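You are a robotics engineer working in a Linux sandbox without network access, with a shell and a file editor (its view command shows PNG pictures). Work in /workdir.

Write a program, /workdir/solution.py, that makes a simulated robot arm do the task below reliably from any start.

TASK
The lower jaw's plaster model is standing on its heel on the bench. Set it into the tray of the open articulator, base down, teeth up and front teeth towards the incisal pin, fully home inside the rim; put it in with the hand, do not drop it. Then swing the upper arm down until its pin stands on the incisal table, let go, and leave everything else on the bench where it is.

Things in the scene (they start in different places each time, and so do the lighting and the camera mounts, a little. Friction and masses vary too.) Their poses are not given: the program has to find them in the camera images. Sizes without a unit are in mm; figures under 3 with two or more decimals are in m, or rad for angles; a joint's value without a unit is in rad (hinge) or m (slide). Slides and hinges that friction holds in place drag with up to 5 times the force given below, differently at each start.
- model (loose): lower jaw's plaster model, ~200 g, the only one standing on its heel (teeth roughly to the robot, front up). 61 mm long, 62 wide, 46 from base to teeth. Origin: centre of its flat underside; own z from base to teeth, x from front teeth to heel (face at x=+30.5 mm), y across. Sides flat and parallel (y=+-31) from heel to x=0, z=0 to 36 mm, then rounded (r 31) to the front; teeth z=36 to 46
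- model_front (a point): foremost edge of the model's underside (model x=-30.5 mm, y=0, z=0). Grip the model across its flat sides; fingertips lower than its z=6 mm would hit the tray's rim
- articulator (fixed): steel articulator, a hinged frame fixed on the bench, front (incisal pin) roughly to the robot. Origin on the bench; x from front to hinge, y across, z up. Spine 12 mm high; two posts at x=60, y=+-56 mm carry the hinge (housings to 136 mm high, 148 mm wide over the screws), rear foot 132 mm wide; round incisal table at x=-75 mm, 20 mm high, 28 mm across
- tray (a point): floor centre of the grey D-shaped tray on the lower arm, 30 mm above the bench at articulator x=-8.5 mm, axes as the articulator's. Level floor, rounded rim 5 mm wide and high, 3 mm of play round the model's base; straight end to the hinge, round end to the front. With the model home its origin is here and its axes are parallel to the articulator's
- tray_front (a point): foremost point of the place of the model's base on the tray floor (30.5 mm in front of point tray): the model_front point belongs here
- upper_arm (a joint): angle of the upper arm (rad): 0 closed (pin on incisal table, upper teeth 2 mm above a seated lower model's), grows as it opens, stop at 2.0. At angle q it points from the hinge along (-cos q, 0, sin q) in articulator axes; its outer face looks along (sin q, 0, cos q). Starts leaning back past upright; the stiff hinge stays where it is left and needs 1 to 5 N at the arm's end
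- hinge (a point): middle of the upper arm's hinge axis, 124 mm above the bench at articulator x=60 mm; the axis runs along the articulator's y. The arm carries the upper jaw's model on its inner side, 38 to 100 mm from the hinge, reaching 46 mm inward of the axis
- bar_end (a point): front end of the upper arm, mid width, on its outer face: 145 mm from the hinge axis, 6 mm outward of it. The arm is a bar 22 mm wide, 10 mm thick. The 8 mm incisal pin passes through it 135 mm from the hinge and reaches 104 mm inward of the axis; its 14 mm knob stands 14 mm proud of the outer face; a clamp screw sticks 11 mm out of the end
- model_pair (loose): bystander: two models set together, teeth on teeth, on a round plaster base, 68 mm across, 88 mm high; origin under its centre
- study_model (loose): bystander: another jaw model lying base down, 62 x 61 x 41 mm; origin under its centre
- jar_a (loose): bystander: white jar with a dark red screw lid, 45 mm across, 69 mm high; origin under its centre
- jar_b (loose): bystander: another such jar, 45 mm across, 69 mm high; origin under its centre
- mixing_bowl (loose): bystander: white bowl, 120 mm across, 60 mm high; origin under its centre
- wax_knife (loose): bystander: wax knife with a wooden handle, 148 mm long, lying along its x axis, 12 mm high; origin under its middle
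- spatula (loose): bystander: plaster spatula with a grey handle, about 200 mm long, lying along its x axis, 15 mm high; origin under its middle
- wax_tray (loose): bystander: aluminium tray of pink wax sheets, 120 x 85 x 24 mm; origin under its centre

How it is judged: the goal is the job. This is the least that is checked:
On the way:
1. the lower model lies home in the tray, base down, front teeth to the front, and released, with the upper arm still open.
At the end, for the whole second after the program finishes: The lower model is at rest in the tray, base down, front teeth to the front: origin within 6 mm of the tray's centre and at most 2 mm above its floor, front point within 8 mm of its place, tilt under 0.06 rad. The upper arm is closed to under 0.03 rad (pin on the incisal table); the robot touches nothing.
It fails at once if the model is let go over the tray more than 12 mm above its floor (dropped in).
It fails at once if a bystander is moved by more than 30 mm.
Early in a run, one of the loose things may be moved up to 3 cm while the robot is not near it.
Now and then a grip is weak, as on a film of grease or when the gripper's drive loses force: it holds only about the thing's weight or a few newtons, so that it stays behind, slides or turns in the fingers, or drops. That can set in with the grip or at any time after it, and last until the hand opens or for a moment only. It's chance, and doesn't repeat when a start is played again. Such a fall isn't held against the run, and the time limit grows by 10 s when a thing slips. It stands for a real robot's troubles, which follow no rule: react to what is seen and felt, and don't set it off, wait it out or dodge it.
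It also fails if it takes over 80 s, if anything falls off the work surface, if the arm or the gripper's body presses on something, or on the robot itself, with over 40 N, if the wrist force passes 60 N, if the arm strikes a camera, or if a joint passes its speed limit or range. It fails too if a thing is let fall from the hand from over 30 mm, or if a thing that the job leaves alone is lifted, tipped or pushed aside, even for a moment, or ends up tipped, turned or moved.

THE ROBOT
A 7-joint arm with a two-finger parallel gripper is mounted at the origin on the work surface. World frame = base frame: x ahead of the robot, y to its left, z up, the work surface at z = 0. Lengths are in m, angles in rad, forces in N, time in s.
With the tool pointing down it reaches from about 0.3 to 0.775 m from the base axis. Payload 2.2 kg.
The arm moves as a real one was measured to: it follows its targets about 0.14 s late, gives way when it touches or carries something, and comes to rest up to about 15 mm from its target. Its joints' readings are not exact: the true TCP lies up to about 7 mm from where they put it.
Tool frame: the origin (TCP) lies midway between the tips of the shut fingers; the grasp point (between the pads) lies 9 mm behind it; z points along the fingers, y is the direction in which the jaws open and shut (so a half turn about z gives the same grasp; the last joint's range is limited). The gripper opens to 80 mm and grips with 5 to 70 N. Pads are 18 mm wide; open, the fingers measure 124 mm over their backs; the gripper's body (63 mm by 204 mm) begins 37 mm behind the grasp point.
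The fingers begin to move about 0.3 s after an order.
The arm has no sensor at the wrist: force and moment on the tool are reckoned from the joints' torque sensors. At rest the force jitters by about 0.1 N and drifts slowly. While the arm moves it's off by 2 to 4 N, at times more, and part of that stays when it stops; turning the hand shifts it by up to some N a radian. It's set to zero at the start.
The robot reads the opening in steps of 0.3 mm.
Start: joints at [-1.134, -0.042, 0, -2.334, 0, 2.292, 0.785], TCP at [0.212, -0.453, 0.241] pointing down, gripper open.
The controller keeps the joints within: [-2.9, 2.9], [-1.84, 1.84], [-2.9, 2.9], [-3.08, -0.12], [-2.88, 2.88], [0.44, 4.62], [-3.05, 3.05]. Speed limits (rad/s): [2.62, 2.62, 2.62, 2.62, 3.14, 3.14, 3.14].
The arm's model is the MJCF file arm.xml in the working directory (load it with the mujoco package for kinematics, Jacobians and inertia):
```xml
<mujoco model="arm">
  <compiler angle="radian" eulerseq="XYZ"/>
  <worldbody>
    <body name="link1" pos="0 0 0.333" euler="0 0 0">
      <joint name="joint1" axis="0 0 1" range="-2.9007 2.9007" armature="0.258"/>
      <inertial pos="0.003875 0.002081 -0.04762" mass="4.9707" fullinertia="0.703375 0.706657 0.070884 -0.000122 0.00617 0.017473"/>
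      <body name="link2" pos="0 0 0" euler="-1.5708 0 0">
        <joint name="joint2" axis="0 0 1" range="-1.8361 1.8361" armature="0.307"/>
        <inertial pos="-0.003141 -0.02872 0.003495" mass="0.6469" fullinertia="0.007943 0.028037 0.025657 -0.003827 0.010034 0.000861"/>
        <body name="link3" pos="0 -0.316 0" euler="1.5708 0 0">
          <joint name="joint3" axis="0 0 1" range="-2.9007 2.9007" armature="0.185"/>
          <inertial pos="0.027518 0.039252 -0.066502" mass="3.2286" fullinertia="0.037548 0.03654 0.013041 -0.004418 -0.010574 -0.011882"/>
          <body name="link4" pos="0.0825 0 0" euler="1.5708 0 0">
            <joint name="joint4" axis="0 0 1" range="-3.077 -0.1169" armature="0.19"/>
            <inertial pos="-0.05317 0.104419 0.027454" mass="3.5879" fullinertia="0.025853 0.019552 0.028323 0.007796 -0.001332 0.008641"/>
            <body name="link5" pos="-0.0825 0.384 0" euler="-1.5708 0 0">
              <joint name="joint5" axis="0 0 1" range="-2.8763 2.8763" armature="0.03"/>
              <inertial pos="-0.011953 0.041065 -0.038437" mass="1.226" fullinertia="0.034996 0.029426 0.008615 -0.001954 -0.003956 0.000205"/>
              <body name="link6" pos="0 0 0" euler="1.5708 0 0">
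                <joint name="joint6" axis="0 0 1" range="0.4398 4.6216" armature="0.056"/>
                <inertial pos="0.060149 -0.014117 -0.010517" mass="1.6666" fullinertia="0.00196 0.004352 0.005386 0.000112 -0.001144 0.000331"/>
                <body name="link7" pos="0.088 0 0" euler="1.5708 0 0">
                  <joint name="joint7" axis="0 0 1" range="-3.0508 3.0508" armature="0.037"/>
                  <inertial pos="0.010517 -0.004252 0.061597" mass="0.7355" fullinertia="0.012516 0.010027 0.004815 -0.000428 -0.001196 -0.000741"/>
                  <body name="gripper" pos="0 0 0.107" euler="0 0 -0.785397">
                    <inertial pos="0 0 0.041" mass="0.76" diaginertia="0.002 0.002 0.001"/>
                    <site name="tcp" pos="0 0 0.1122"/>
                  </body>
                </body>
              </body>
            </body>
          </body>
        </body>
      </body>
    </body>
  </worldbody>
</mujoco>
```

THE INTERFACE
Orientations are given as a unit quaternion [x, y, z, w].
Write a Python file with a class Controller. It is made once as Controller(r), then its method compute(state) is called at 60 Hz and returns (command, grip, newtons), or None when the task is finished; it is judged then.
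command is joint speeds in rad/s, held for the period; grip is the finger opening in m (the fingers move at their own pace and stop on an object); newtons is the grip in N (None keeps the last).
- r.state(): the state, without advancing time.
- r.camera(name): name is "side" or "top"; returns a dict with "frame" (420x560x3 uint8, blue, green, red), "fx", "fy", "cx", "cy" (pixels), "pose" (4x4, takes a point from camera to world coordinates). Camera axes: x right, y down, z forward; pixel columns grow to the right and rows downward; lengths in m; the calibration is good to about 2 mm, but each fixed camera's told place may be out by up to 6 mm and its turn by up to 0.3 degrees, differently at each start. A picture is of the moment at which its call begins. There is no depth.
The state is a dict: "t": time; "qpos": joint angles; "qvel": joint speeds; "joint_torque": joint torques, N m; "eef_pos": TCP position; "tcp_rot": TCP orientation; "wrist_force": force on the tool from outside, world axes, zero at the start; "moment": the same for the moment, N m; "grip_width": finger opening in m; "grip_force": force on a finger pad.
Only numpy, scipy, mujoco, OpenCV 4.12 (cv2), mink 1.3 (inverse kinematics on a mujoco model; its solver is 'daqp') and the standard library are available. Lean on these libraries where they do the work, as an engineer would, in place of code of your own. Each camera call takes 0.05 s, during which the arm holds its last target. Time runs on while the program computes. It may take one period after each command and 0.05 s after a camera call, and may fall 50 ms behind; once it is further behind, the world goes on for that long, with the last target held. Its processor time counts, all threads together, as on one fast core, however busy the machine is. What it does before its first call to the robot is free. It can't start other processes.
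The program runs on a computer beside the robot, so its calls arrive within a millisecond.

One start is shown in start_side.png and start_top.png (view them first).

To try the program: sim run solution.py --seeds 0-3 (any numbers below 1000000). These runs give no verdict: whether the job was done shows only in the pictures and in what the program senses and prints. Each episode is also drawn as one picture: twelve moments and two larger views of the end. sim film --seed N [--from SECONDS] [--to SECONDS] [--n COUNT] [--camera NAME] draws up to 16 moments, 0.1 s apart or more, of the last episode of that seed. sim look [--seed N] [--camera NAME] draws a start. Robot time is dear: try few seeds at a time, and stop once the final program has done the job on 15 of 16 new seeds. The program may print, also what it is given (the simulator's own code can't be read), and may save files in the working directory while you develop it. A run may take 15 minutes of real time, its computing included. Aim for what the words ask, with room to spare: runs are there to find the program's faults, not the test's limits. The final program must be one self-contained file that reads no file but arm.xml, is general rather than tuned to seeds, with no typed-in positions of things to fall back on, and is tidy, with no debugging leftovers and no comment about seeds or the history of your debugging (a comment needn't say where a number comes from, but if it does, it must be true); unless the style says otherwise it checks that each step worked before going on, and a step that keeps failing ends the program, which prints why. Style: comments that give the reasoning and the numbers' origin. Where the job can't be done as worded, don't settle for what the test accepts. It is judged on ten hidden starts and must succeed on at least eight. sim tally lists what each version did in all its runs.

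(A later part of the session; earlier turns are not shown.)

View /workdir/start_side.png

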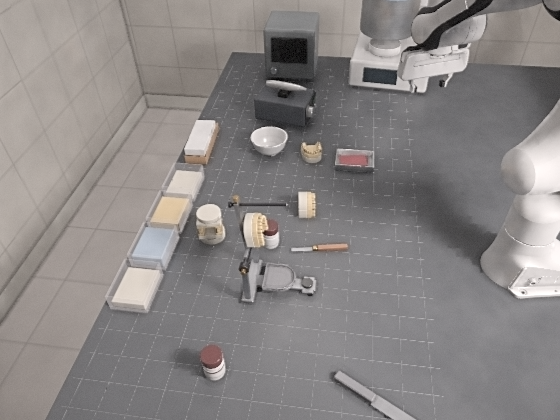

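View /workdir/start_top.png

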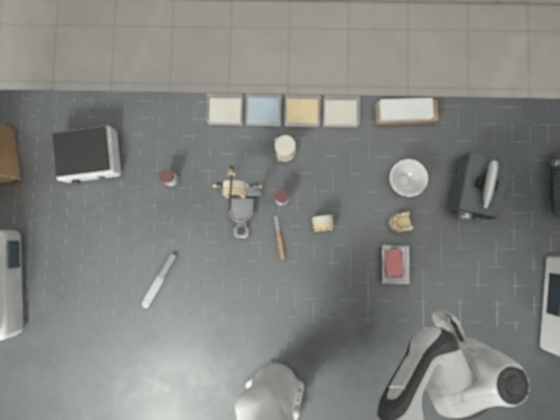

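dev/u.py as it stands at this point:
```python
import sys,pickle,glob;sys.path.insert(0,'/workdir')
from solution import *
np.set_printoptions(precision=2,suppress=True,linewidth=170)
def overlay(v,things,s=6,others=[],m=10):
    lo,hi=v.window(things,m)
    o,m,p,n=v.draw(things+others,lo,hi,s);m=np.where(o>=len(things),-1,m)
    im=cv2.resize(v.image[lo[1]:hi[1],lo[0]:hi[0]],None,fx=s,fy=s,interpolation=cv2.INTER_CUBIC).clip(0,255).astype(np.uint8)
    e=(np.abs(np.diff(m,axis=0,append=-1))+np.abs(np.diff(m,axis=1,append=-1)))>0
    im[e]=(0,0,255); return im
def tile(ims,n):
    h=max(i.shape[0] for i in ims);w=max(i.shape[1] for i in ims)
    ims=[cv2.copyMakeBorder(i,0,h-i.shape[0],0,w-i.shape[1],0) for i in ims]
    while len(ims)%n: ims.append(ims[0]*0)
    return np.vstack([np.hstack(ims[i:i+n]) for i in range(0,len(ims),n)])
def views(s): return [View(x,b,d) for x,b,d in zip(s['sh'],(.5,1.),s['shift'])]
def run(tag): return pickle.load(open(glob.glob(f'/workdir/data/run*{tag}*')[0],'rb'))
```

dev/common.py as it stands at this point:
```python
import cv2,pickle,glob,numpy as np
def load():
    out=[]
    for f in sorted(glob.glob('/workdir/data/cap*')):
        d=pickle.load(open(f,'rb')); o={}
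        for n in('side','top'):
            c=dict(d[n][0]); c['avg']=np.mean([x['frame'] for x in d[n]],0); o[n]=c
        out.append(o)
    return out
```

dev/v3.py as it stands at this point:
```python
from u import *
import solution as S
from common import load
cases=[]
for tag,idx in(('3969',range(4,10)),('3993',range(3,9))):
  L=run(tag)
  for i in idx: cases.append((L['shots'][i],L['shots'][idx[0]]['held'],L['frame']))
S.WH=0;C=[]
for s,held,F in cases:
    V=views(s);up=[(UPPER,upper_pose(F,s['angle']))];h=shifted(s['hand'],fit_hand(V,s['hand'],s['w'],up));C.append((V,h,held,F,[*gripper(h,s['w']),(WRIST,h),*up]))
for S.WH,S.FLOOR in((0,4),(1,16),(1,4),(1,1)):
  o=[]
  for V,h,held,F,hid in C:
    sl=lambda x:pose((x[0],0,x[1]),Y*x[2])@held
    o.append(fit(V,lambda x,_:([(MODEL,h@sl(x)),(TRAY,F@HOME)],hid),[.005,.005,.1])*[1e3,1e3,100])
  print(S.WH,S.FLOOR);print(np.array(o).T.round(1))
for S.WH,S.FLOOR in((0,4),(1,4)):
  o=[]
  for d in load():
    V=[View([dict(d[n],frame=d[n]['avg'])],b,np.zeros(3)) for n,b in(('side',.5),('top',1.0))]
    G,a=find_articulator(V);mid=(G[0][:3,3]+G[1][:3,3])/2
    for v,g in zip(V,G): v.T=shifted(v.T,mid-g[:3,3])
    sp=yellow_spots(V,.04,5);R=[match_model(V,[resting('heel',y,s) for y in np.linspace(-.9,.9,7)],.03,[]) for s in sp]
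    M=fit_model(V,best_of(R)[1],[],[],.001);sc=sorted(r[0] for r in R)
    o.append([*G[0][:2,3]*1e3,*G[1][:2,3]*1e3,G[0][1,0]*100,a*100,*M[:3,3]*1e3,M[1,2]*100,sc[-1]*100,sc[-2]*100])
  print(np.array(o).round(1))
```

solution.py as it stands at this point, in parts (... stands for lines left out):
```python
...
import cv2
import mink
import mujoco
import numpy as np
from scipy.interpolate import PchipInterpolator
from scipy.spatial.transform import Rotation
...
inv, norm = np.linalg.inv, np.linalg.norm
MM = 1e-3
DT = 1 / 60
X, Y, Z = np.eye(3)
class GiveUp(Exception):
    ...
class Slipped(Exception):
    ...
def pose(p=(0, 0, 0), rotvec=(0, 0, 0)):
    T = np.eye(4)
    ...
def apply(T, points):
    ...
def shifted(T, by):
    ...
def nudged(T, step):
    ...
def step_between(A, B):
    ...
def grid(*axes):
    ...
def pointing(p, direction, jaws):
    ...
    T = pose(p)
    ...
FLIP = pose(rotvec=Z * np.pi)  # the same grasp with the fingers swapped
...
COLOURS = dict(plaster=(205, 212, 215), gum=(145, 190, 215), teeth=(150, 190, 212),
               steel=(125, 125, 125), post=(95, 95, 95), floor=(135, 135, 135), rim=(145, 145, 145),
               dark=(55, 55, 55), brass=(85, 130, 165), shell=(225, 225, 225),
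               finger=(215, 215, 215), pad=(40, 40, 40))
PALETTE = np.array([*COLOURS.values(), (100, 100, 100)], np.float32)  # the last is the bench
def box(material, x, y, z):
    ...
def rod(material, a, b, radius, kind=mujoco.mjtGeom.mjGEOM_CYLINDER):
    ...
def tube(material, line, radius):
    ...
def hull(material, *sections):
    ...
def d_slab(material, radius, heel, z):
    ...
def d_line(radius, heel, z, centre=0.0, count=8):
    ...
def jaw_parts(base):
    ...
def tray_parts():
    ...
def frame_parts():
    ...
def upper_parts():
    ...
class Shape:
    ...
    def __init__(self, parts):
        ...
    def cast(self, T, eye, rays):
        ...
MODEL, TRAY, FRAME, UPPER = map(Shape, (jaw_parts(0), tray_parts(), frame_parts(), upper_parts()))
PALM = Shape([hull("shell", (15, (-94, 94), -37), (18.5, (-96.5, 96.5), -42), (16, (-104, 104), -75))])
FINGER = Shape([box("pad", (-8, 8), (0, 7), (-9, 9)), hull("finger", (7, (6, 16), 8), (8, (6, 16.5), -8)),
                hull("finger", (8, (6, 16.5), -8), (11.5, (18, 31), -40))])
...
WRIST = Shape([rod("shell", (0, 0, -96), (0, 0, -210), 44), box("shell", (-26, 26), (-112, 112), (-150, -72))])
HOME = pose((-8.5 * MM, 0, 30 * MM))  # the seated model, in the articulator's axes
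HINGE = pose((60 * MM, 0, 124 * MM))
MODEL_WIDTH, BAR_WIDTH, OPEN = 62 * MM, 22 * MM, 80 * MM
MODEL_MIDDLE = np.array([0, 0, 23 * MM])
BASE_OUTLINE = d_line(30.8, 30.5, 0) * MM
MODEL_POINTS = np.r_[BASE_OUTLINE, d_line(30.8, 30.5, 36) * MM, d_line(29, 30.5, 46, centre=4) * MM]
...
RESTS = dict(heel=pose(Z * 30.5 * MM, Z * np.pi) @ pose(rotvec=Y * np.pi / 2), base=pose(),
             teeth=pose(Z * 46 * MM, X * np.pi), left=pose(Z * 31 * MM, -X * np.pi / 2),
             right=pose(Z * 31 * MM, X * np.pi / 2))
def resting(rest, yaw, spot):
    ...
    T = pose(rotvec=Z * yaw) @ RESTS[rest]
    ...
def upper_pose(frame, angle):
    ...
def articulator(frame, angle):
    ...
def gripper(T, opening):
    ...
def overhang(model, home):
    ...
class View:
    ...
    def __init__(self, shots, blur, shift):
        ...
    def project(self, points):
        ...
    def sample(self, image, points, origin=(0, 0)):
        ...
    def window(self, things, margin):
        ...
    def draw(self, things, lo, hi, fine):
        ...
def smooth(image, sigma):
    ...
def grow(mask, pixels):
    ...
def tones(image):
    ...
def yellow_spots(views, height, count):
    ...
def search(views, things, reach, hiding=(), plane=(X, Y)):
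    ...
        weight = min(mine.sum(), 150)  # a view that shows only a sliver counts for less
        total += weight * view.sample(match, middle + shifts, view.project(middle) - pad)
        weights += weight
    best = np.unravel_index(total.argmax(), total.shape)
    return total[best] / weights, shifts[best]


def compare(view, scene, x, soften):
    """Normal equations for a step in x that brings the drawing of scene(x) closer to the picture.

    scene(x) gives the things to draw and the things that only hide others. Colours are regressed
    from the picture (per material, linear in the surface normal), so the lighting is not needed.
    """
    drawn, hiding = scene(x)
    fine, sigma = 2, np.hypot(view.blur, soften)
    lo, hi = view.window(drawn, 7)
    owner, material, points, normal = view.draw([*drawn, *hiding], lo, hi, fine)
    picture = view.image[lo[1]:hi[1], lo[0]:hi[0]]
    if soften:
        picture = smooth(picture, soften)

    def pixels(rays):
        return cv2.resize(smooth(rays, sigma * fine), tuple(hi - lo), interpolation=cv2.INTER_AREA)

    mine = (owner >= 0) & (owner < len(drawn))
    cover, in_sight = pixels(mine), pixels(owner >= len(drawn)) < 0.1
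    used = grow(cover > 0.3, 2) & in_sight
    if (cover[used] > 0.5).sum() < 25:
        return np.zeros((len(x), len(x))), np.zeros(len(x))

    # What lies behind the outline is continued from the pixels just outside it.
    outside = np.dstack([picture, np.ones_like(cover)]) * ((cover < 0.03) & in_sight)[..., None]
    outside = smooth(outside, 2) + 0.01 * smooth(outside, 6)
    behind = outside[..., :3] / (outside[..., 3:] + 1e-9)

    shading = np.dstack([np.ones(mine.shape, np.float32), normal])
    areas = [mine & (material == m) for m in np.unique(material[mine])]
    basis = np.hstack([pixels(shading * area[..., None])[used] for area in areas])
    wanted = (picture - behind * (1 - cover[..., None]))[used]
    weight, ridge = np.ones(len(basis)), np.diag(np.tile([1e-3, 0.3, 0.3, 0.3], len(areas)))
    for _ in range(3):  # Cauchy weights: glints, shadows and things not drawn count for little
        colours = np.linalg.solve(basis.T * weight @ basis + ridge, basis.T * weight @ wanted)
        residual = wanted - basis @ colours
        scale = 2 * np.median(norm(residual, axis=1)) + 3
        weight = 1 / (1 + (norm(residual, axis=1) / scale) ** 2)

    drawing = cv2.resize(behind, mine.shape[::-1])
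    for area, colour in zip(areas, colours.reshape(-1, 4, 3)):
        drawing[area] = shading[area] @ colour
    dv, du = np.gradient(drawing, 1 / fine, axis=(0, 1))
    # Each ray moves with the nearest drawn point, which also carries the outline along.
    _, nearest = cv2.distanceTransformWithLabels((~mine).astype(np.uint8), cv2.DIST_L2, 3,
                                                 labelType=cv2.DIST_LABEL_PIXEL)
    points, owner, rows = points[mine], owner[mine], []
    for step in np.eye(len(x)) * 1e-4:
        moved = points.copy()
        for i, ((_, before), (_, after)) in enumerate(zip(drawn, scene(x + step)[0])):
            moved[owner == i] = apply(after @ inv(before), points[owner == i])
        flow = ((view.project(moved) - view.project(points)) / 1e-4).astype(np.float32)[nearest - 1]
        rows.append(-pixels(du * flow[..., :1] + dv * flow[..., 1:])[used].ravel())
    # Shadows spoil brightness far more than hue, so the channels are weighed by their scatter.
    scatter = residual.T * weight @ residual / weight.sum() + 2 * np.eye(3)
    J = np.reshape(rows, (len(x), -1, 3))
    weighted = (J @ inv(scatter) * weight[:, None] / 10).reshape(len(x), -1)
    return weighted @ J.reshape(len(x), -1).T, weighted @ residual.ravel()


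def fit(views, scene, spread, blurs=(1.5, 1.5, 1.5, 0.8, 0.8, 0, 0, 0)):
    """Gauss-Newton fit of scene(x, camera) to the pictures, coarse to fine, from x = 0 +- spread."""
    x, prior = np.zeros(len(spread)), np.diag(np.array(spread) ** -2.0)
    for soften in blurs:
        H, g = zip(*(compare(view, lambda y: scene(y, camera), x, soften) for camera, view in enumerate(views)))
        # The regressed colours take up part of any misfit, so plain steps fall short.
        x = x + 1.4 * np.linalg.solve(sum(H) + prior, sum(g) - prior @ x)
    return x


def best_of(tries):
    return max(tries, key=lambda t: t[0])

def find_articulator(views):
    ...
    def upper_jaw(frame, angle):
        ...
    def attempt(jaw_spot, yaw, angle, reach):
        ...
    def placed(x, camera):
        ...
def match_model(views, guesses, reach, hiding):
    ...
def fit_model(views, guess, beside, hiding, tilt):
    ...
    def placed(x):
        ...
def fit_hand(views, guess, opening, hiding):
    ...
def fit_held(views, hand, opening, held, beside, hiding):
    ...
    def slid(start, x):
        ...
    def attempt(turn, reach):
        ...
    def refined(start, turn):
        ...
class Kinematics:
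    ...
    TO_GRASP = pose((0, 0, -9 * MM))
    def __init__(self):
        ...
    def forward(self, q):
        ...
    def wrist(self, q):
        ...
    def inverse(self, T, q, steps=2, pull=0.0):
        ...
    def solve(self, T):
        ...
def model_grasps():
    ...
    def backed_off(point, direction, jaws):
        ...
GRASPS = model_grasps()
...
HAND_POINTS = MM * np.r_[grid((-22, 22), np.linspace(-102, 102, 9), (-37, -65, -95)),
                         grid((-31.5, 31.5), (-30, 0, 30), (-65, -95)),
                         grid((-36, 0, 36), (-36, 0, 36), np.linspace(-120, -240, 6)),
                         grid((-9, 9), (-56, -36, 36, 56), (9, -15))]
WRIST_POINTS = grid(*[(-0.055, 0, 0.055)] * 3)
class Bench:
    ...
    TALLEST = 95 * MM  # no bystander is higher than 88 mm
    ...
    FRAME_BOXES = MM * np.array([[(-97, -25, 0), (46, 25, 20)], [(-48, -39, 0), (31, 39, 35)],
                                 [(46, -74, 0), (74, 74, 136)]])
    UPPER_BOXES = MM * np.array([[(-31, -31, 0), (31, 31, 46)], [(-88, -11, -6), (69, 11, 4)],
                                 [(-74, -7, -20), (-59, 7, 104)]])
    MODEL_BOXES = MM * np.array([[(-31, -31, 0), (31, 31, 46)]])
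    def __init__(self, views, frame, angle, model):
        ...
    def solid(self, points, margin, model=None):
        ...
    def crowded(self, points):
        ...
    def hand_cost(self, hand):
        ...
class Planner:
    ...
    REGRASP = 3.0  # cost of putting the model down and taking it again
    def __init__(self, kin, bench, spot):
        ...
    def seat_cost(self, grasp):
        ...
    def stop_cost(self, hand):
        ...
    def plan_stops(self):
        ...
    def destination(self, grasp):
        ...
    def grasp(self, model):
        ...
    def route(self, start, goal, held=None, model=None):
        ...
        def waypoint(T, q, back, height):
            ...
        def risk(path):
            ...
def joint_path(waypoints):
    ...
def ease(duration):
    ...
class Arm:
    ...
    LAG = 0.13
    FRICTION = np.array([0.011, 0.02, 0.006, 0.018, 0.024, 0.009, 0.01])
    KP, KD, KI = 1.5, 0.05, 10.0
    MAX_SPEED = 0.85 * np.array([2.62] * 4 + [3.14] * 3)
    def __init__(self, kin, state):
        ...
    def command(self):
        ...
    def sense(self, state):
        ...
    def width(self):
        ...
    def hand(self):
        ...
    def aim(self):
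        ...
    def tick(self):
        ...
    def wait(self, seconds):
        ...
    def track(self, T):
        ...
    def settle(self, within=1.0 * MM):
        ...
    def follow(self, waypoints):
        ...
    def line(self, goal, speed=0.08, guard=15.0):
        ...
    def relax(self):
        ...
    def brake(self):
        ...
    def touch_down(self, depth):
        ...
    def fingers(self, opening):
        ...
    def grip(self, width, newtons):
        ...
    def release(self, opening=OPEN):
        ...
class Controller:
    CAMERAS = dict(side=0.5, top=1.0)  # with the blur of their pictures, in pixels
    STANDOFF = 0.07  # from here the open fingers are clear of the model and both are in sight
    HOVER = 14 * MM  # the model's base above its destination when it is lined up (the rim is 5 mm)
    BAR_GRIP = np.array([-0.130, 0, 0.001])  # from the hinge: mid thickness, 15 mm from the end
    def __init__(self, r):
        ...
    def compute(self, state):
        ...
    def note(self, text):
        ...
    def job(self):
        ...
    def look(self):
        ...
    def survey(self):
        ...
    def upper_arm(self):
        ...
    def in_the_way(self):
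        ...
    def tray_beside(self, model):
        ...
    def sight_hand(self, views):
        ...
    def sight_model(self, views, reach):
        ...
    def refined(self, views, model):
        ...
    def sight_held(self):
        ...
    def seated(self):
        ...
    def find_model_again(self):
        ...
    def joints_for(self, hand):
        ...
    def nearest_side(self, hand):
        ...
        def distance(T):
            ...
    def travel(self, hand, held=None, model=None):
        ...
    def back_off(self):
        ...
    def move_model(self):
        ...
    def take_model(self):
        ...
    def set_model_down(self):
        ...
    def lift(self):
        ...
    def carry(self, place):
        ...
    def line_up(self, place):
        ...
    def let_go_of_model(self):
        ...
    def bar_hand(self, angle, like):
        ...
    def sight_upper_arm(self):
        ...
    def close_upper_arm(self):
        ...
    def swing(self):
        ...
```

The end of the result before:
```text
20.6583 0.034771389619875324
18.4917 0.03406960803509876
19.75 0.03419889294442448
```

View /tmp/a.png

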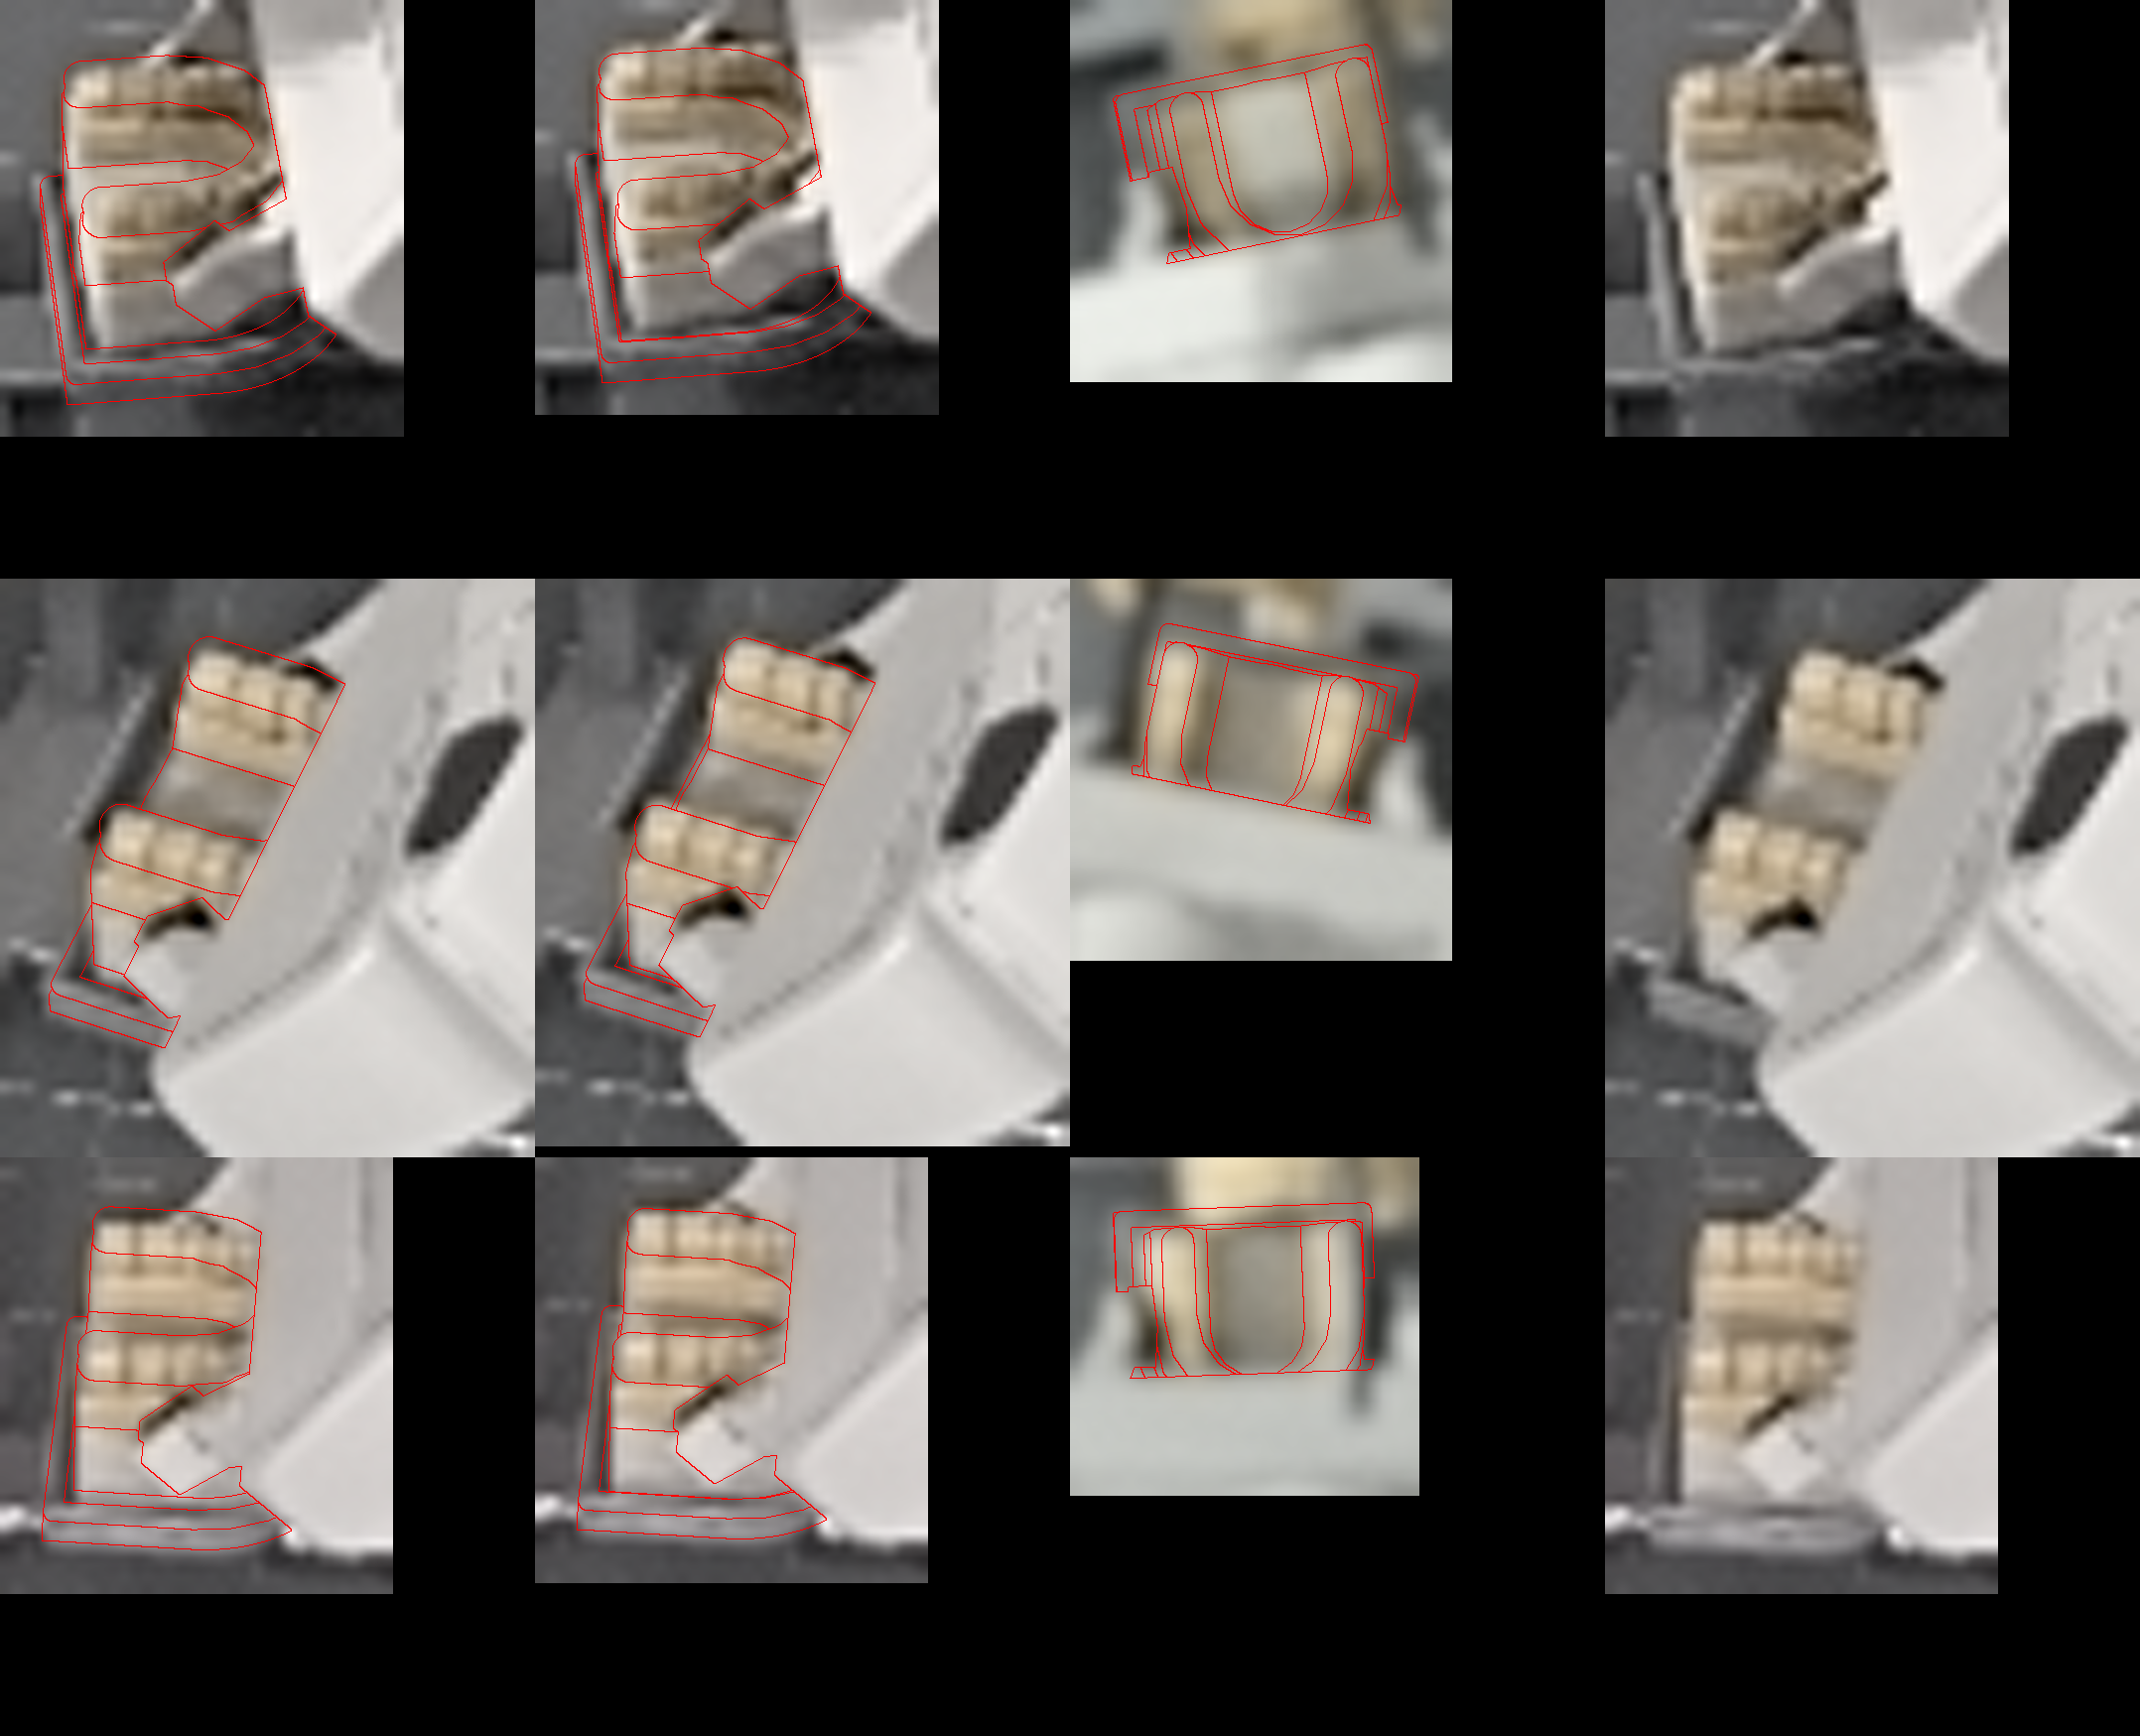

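```bash
cd /workdir/dev; cat > v5.py <<'E'
from u import *
from common import load
# luma/chroma registration on the red lids and yellow things: find shift and blur of luma best explaining chroma locally
D=load()
for n in('side','top'):
  res={}
  P=[]
  for d in D:
    V=[View([dict(d[k],frame=d[k]['avg'])],b,np.zeros(3)) for k,b in(('side',.5),('top',1.0))];v=V[n=='top']
    im=v.image;r=(im[...,2]-im[...,1])/(im[...,1]+10)
    m=(r>.35).astype(np.uint8);N,l,st,c=cv2.connectedComponentsWithStats(m)
    for i in range(1,N):
        if st[i,4]>150 and st[i,2]>12 and im[l==i].mean()>110:
            x,y,w,h=st[i,:4];P.append(im[y-6:y+h+6,x-6:x+w+6])
  im=D[2][n]['frame'].astype(np.float32);ycc=cv2.cvtColor(im/255,cv2.COLOR_BGR2YCrCb)*255
  for c in range(3):
    print(n,c,[np.abs(np.diff(ycc[...,c],axis=1))[:,k::2].mean().round(2) for k in(0,1)],[np.abs(np.diff(ycc[...,c],axis=0))[k::2].mean().round(2) for k in(0,1)])
d=D[2]['side']['avg'].astype(np.float32)[255:300,268:308];ycc=cv2.cvtColor(d/255,cv2.COLOR_BGR2YCrCb)*255
print(ycc[:,14,0].round());print((128-ycc[:,14,2]).round());print(ycc[:,24,0].round());print((128-ycc[:,24,2]).round());print(ycc[24,:,0].round());print((128-ycc[24,:,2]).round())
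up=lambda a:cv2.resize(a.clip(0,255).astype(np.uint8),None,fx=16,fy=16,interpolation=cv2.INTER_NEAREST)
cv2.imwrite('/tmp/a.png',np.hstack([up(ycc[...,0]),up((128-ycc[...,2])*8+30),up((ycc[...,1]-128)*12+30)]))
E
python v5.py
```

View /tmp/a.png

```text
side 0 [np.float32(3.83), np.float32(3.84)] [np.float32(4.5), np.float32(4.46)]
side 1 [np.float32(0.21), np.float32(0.21)] [np.float32(0.22), np.float32(0.22)]
side 2 [np.float32(0.2), np.float32(0.2)] [np.float32(0.2), np.float32(0.2)]
top 0 [np.float32(2.79), np.float32(2.78)] [np.float32(2.73), np.float32(2.76)]
top 1 [np.float32(0.2), np.float32(0.2)] [np.float32(0.2), np.float32(0.2)]
top 2 [np.float32(0.2), np.float32(0.21)] [np.float32(0.21), np.float32(0.21)]
[121. 111. 109. 102. 144. 178. 196. 206. 212. 217. 221. 225. 228. 232. 234. 237. 238. 239. 240. 241. 241. 241. 240. 239. 237. 236. 234. 230. 227. 221. 221. 220. 218.
 215. 213. 212. 168. 108. 102. 190. 134. 116. 122. 127. 129.]
[0. 0. 0. 1. 2. 3. 4. 4. 4. 5. 5. 5. 5. 5. 5. 6. 6. 6. 6. 6. 6. 7. 7. 7. 7. 8. 8. 8. 8. 8. 8. 8. 8. 8. 8. 7. 5. 4. 3. 2. 1. 1. 1. 1. 1.]
[151. 119. 107.  94.  85.  69.  74. 166. 193. 198. 197. 195. 194. 202. 181. 196. 207. 175. 211. 224. 149. 218. 237. 217. 192. 227. 226. 197. 229. 222. 201. 225. 234.
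 214. 202. 231. 206. 165. 104. 101. 171. 125. 116. 122. 123.]
[-0.  0.  0.  0.  1.  3.  6. 10. 14. 17. 19. 20. 21. 21. 21. 21. 21. 21. 21. 21. 21. 20. 20. 20. 19. 19. 19. 19. 18. 18. 18. 17. 17. 17. 16. 15. 12.  9.  6.  4.  3.  2.
  2.  2.  2.]
[114. 113. 110. 110. 106.  94. 209. 239. 239. 236. 235. 235. 236. 237. 237. 238. 223. 214. 225. 231. 237. 231. 214. 200. 192. 200. 143.  89.  83.  89.  94. 103. 112.
 114. 114. 113. 112. 115. 117. 116.]
[-0. -0. -0.  0.  0.  2.  3.  4.  4.  5.  5.  5.  5.  6.  7.  9. 13. 16. 19. 21. 21. 21. 21. 20. 19. 17. 14. 10.  7.  4.  3.  2.  1.  1.  0.  0. -0. -0. -0. -0.]
```

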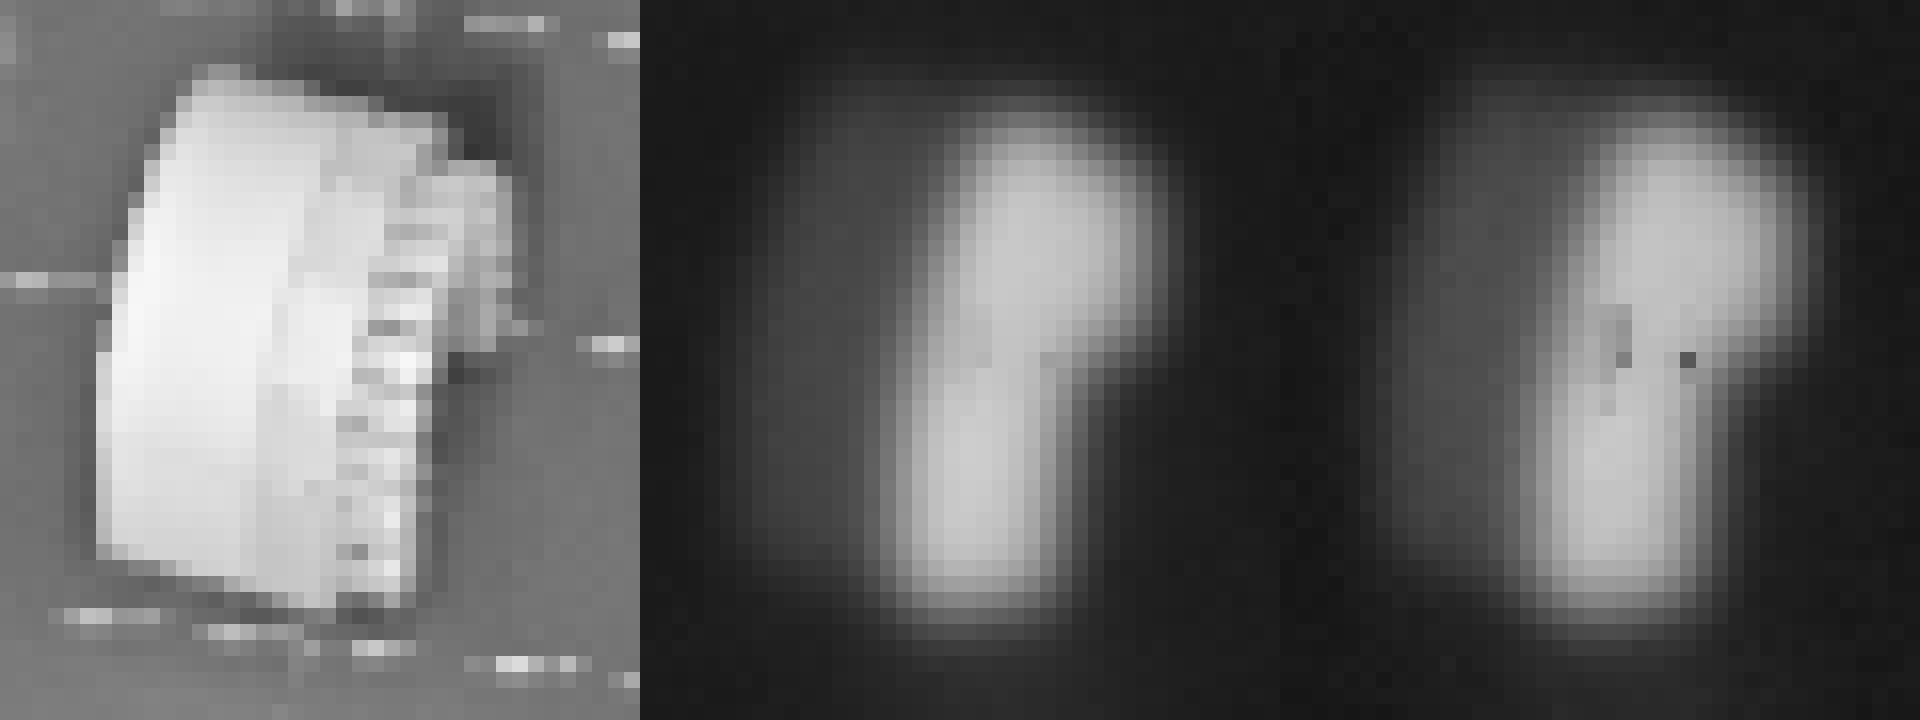

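```bash
cd /workdir; python - <<'E'
s=open('solution.py').read()
a=s.index('def compare(');b=s.index('def fit(views')
s=s[:a]+'''def compare(view, scene, x, soften):
    """Normal equations for a step in x that brings the drawing of scene(x) closer to the picture.

    scene(x) gives the things to draw and the things that only hide others. Shades are regressed
    from the picture (per material, linear in the surface normal), so the lighting is not needed.
    """
    drawn, hiding = scene(x)
    fine = 2
    lo, hi = view.window(drawn, 9)
    owner, material, points, normal = view.draw([*drawn, *hiding], lo, hi, fine)
    mine, hidden = (owner >= 0) & (owner < len(drawn)), owner >= len(drawn)
    H, g = np.zeros((len(x), len(x))), np.zeros(len(x))
    if mine.sum() < 25 * fine ** 2:
        return H, g

    # How each ray's image moves with x. Rays that hit nothing move with the nearest drawn point,
    # which carries the outline along.
    _, nearest = cv2.distanceTransformWithLabels((~mine).astype(np.uint8), cv2.DIST_L2, 3,
                                                 labelType=cv2.DIST_LABEL_PIXEL)
    points, owner, flows = points[mine], owner[mine], []
    for step in np.eye(len(x)) * 1e-4:
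        moved = points.copy()
        for i, ((_, before), (_, after)) in enumerate(zip(drawn, scene(x + step)[0])):
            moved[owner == i] = apply(after @ inv(before), points[owner == i])
        flows.append((view.project(moved) - view.project(points)) / 1e-4)
    flow = np.stack(flows, axis=-1).astype(np.float32)[nearest - 1]
    shading = np.dstack([np.ones(mine.shape, np.float32), normal])
    areas = [mine & (material == m) for m in np.unique(material[mine])]
    ridge = np.diag(np.tile([1e-3, 0.3, 0.3, 0.3], len(areas)))

    # The cameras blur colour by about 1.8 pixels more than brightness, so each has its own pass.
    for mix, extra_blur in (((0.114, 0.587, 0.299), 0), ((-1, 0, 1), 1.8)):
        sigma = norm([view.blur, extra_blur, soften]) * fine
        picture = view.image[lo[1]:hi[1], lo[0]:hi[0]] @ np.float32(mix)
        if soften:
            picture = smooth(picture, soften)

        def pixels(rays):
            return cv2.resize(smooth(rays, sigma), tuple(hi - lo), interpolation=cv2.INTER_AREA)

        cover, in_sight = pixels(mine), pixels(hidden) < 0.1
        used = grow(cover > 0.3, 2) & in_sight
        if (cover[used] > 0.5).sum() < 15:
            continue
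        # What lies behind the outline is continued from the pixels just outside it.
        outside = np.dstack([picture, np.ones_like(cover)]) * ((cover < 0.03) & in_sight)[..., None]
        outside = smooth(outside, 2) + 0.01 * smooth(outside, 6)
        behind = outside[..., 0] / (outside[..., 1] + 1e-9)

        basis = np.hstack([pixels(shading * area[..., None])[used] for area in areas])
        wanted, weight = (picture - behind * (1 - cover))[used], np.ones(len(basis))
        for _ in range(3):  # Cauchy weights: glints, shadows and things not drawn count for little
            shades = np.linalg.solve(basis.T * weight @ basis + ridge, basis.T * weight @ wanted)
            residual = wanted - basis @ shades
            scale = 2.5 * np.median(np.abs(residual)) + 2
            weight = 1 / (1 + (residual / scale) ** 2)

        drawing = cv2.resize(behind, mine.shape[::-1])
        for area, shade in zip(areas, shades.reshape(-1, 4)):
            drawing[area] = shading[area] @ shade
        dv, du = np.gradient(drawing, 1 / fine)
        J = -pixels(du[..., None] * flow[..., 0, :] + dv[..., None] * flow[..., 1, :])[used].reshape(-1, len(x))
        H += J.T * weight @ J / scale ** 2
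        g += J.T * weight @ residual / scale ** 2
    return H, g


'''+s[b:]
s=s.replace("The regressed colours","The regressed shades")
open('solution.py','w').write(s)
E
cat > dev/v3.py <<'E'
from u import *
import solution as S
from common import load
for tag in('4470.6','4458.2','4436.0'):
  L=run(tag);held=L['shots'][4 if tag!='4458.2' else 3]['held'];F=L['frame'];o=[]
  for s in L['shots'][4 if tag!='4458.2' else 3:][:8]:
    V=views(s);up=[(UPPER,upper_pose(F,s['angle']))];dh=fit_hand(V,s['hand'],s['w'],up);h=shifted(s['hand'],dh);hid=[*gripper(h,s['w']),(WRIST,h),*up]
    sl=lambda x:pose((x[0],0,x[1]),Y*x[2])@held
    x=fit(V,lambda x,_:([(MODEL,h@sl(x)),(TRAY,F@HOME)],hid),[.005,.005,.1])
    H=fit_held(V,h,s['w'],held,[(TRAY,F@HOME)],up)[1]
    o.append(np.r_[dh*1e3,x[2]*100,(inv(H)[[0,2],3]-inv(held)[[0,2],3])*1e3,(inv(F@HOME)@h@H)[:3,3]*1e3])
  print(tag);print(np.array(o).round(1))
o=[]
for d in load():
    V=[View([dict(d[n],frame=d[n]['avg'])],b,np.zeros(3)) for n,b in(('side',.5),('top',1.0))]
    G,a=find_articulator(V);mid=(G[0][:3,3]+G[1][:3,3])/2
    for v,g in zip(V,G): v.T=shifted(v.T,mid-g[:3,3])
    sp=yellow_spots(V,.04,5);R=[match_model(V,[resting('heel',y,s) for y in np.linspace(-.9,.9,7)],.03,[]) for s in sp]
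    M=fit_model(V,best_of(R)[1],[],[],.001);sc=sorted(r[0] for r in R)
    o.append([*G[0][:2,3]*1e3,*G[1][:2,3]*1e3,G[0][1,0]*100,a*100,*M[:3,3]*1e3,M[1,2]*100,sc[-1]*100,sc[-2]*100])
print(np.array(o).round(1))
E
cd dev; OMP_NUM_THREADS=1 python v3.py
```

```text
4470.6
[[  0.3   4.6   3.6  10.   -4.6   4.4 -33.3   4.   30.4]
 [ -0.4   0.1  -1.2   3.7  -3.5   2.9  -0.6  -0.7  13.5]
 [  0.3  -0.9  -0.7   3.8  -4.1   1.6   1.4  -1.3   3.9]
 [ -0.3  -0.2  -0.7   4.4  -3.8   1.6  -0.7  -0.7  12.9]
 [  0.3  -0.7  -0.1   5.1  -4.6   1.3   1.8  -1.    4.3]
 [ -0.4  -0.8  -0.6   2.6  -3.2   1.8  -1.3  -0.7  12.6]
 [  0.1  -0.4   0.1   0.7  -3.    1.6   0.9   0.2  13.1]
 [  0.1  -0.3   0.1   3.4  -4.6   1.8   2.3  -0.1   3.6]]
4458.2
[[  1.2  -2.2  -2.4  -1.2   2.1   0.7 -39.3  -3.   32.3]
 [ -0.5   1.3   1.3  -0.9   2.    0.    0.2   1.8  12.3]
 [  0.7   0.8   0.4  -1.2   2.1   0.7  -0.3   0.3  11.3]
 [  0.4  -0.1  -0.2  -2.8   2.    0.5   0.8   0.2   0.7]
 [  0.2   0.2  -0.   -1.8   2.2  -0.2   0.4   1.   11.3]
 [  0.6   0.4   0.   -2.8   2.1   0.3   0.8   0.3   0.7]
 [  0.1   0.2   0.1  -2.1   2.2  -0.1   0.5   0.7  10.8]
 [  0.7   0.2  -0.   -1.9   2.1   0.6   1.    0.1   0.6]]
4436.0
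[[  1.    0.2   1.5   2.   -0.9  -0.9 -38.    1.6  35.2]
 [ -0.3   1.4   0.3   2.4  -1.3   0.8   0.6   0.9  13.7]
 [  0.7  -0.9  -1.4   3.3  -1.3   0.7   0.8  -0.9   1. ]
 [  0.8  -0.3  -1.7   0.8  -1.   -0.2   0.8  -0.6  10.1]
 [ -0.2   0.1  -0.3   3.8  -1.9  -0.3   0.7   0.2   2. ]
 [  0.6  -0.2  -2.4   1.5  -1.1   0.1   0.4  -0.5   9.3]
 [  0.1  -0.2  -0.2   2.2  -1.5   0.6   0.7  -0.5   1.1]
 [  0.7  -0.2  -2.    1.6  -1.   -0.4   0.4  -0.7   9.8]]
[[ 560.1 -164.7  558.7 -159.5   21.9  160.3  574.1  200.    35.     3.1   88.2   68.8]
 [ 580.8  147.2  585.5  142.4  -24.1  180.1  596.3 -123.6   30.8  -12.2   88.5   68.1]
 [ 548.8 -168.8  547.2 -169.4    5.1  162.1  548.   137.7   29.8   16.5   86.7   54.5]
 [ 561.4  147.2  561.8  145.2  -20.   173.8  586.  -139.4   30.3   22.2   89.8   69.2]
 [ 544.5 -168.5  541.9 -168.4  -11.5  181.7  597.5  186.2   33.1   17.8   83.1   61.5]
 [ 602.7  163.9  603.3  161.5  -20.8  171.3  580.9 -165.3   33.1   14.4   88.7   70.4]
 [ 577.7  150.   575.9  147.1   -6.2  162.3  608.8 -148.4   33.6    7.8   87.4   67.4]
 [ 560.3  190.9  561.8  196.1   14.7  170.7  598.9 -174.    34.     5.6   89.9   67.7]
 [ 562.4 -128.2  559.7 -131.2  -14.   169.9  584.1  192.7   32.4  -16.3   87.6   69. ]
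 [ 588.1 -109.   594.5 -122.6   14.2  169.3  602.   153.9   38.6  -22.2   86.4   73.5]
 [ 553.8  157.6  542.4  160.3  -22.4  173.5  551.3 -124.8   32.6   15.7   88.1   67.9]
 [ 607.4  144.3  603.3  138.5  -17.7  180.9  575.2 -182.3   33.3  -17.5   89.9   70.2]
 [ 567.5 -182.   563.1 -176.1  -16.2  178.5  559.1  200.4   32.6   13.4   83.9   72.7]
 [ 541.2 -124.5  549.  -119.4  -12.4  181.6  601.4  193.1   35.2   19.9   84.5   68.8]]
```

```bash
cd /workdir/dev; cat > v6.py <<'E'
from u import *
import solution as S
from common import load
LOW=Shape(frame_parts()[:4]);HI=Shape(frame_parts()[4:])
o=[];ims=[]
for d in load():
    V=[View([dict(d[n],frame=d[n]['avg'])],b,np.zeros(3)) for n,b in(('side',.5),('top',1.0))]
    G,a=find_articulator(V);r=[]
    for k in range(4):
      for v,g in zip(V,G):
        def sc(x,_):
            f=shifted(g,np.r_[x,0]);up=(UPPER,upper_pose(f,a))
            return [([(LOW,f),(TRAY,f@HOME)],[(HI,f),up]),([(TRAY,f@HOME)],[up]),([(HI,f)],[up]),([up],[])][k]
        r+=[(fit([v],sc,[.01,.01],[1,1,0,0,0,0,0])*1e3)[1]]
    mid=(G[0][:3,3]+G[1][:3,3])/2
    ims+=[overlay(V[0],[(FRAME,G[0]),(TRAY,G[0]@HOME)],7,m=2)]
    for v,g in zip(V,G): v.T=shifted(v.T,mid-g[:3,3])
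    sp=yellow_spots(V,.04,5);R=[match_model(V,[resting('heel',y,s) for y in np.linspace(-.9,.9,7)],.03,[]) for s in sp]
    M=fit_model(V,best_of(R)[1],[],[],.001)
    o.append(r+[M[2,3]*1e3-30.5,M[1,3]])
print(np.array(o).round(1));print(np.mean(o,0),np.std(o,0))
cv2.imwrite('/tmp/a.png',tile([ims[i] for i in(0,9,13,2,1,7)],3))
E
OMP_NUM_THREADS=1 python v6.py
```

View /tmp/a.png

```text
[[ 0.9  0.6 -0.4 -0.   0.1  0.6 -0.7 -0.2  4.5  0.2]
 [ 0.3 -1.2 -1.7 -1.6 -1.8 -1.2  0.4  0.4  0.3 -0.1]
 [-1.4  0.3  1.2 -0.   1.  -0.2  1.9  0.2 -0.7  0.1]
 [-1.   0.1  0.5 -1.9 -0.7 -1.9  0.2 -0.  -0.2 -0.1]
 [ 3.2 -0.4 -0.5 -0.6 -0.2 -0.   0.4  0.   2.6  0.2]
 [ 0.9 -0.3 -1.3 -3.1 -1.3 -2.3  0.1  0.2  2.6 -0.2]
 [ 1.7 -1.7 -0.2 -2.1 -0.9 -1.8 -0.3  0.1  3.1 -0.1]
 [-1.3 -0.9 -0.4 -2.5 -0.2 -1.6 -0.2  0.1  3.5 -0.2]
 [ 4.  -1.3 -0.8 -1.7  0.  -0.1 -0.1  0.2  1.9  0.2]
 [-1.1  0.3  3.7 -0.1 -4.8  0.2  0.1 -0.2  8.1  0.2]
 [-0.5  0.3  1.3 -3.1  0.3 -1.5  0.5  0.   2.1 -0.1]
 [ 1.5 -0.1 -0.6 -2.6  0.  -1.1  0.1  0.1  2.8 -0.2]
 [ 3.7  0.8  7.6  0.7  0.   0.8 -0.6 -0.2  2.1  0.2]
 [ 2.7  0.2 -1.3 -1.2  1.2  0.7 -0.8 -0.   4.7  0.2]]
[ 0.96 -0.24  0.51 -1.42 -0.52 -0.68  0.07  0.06  2.68  0.01] [1.85 0.73 2.38 1.19 1.41 1.03 0.65 0.16 2.15 0.17]
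```

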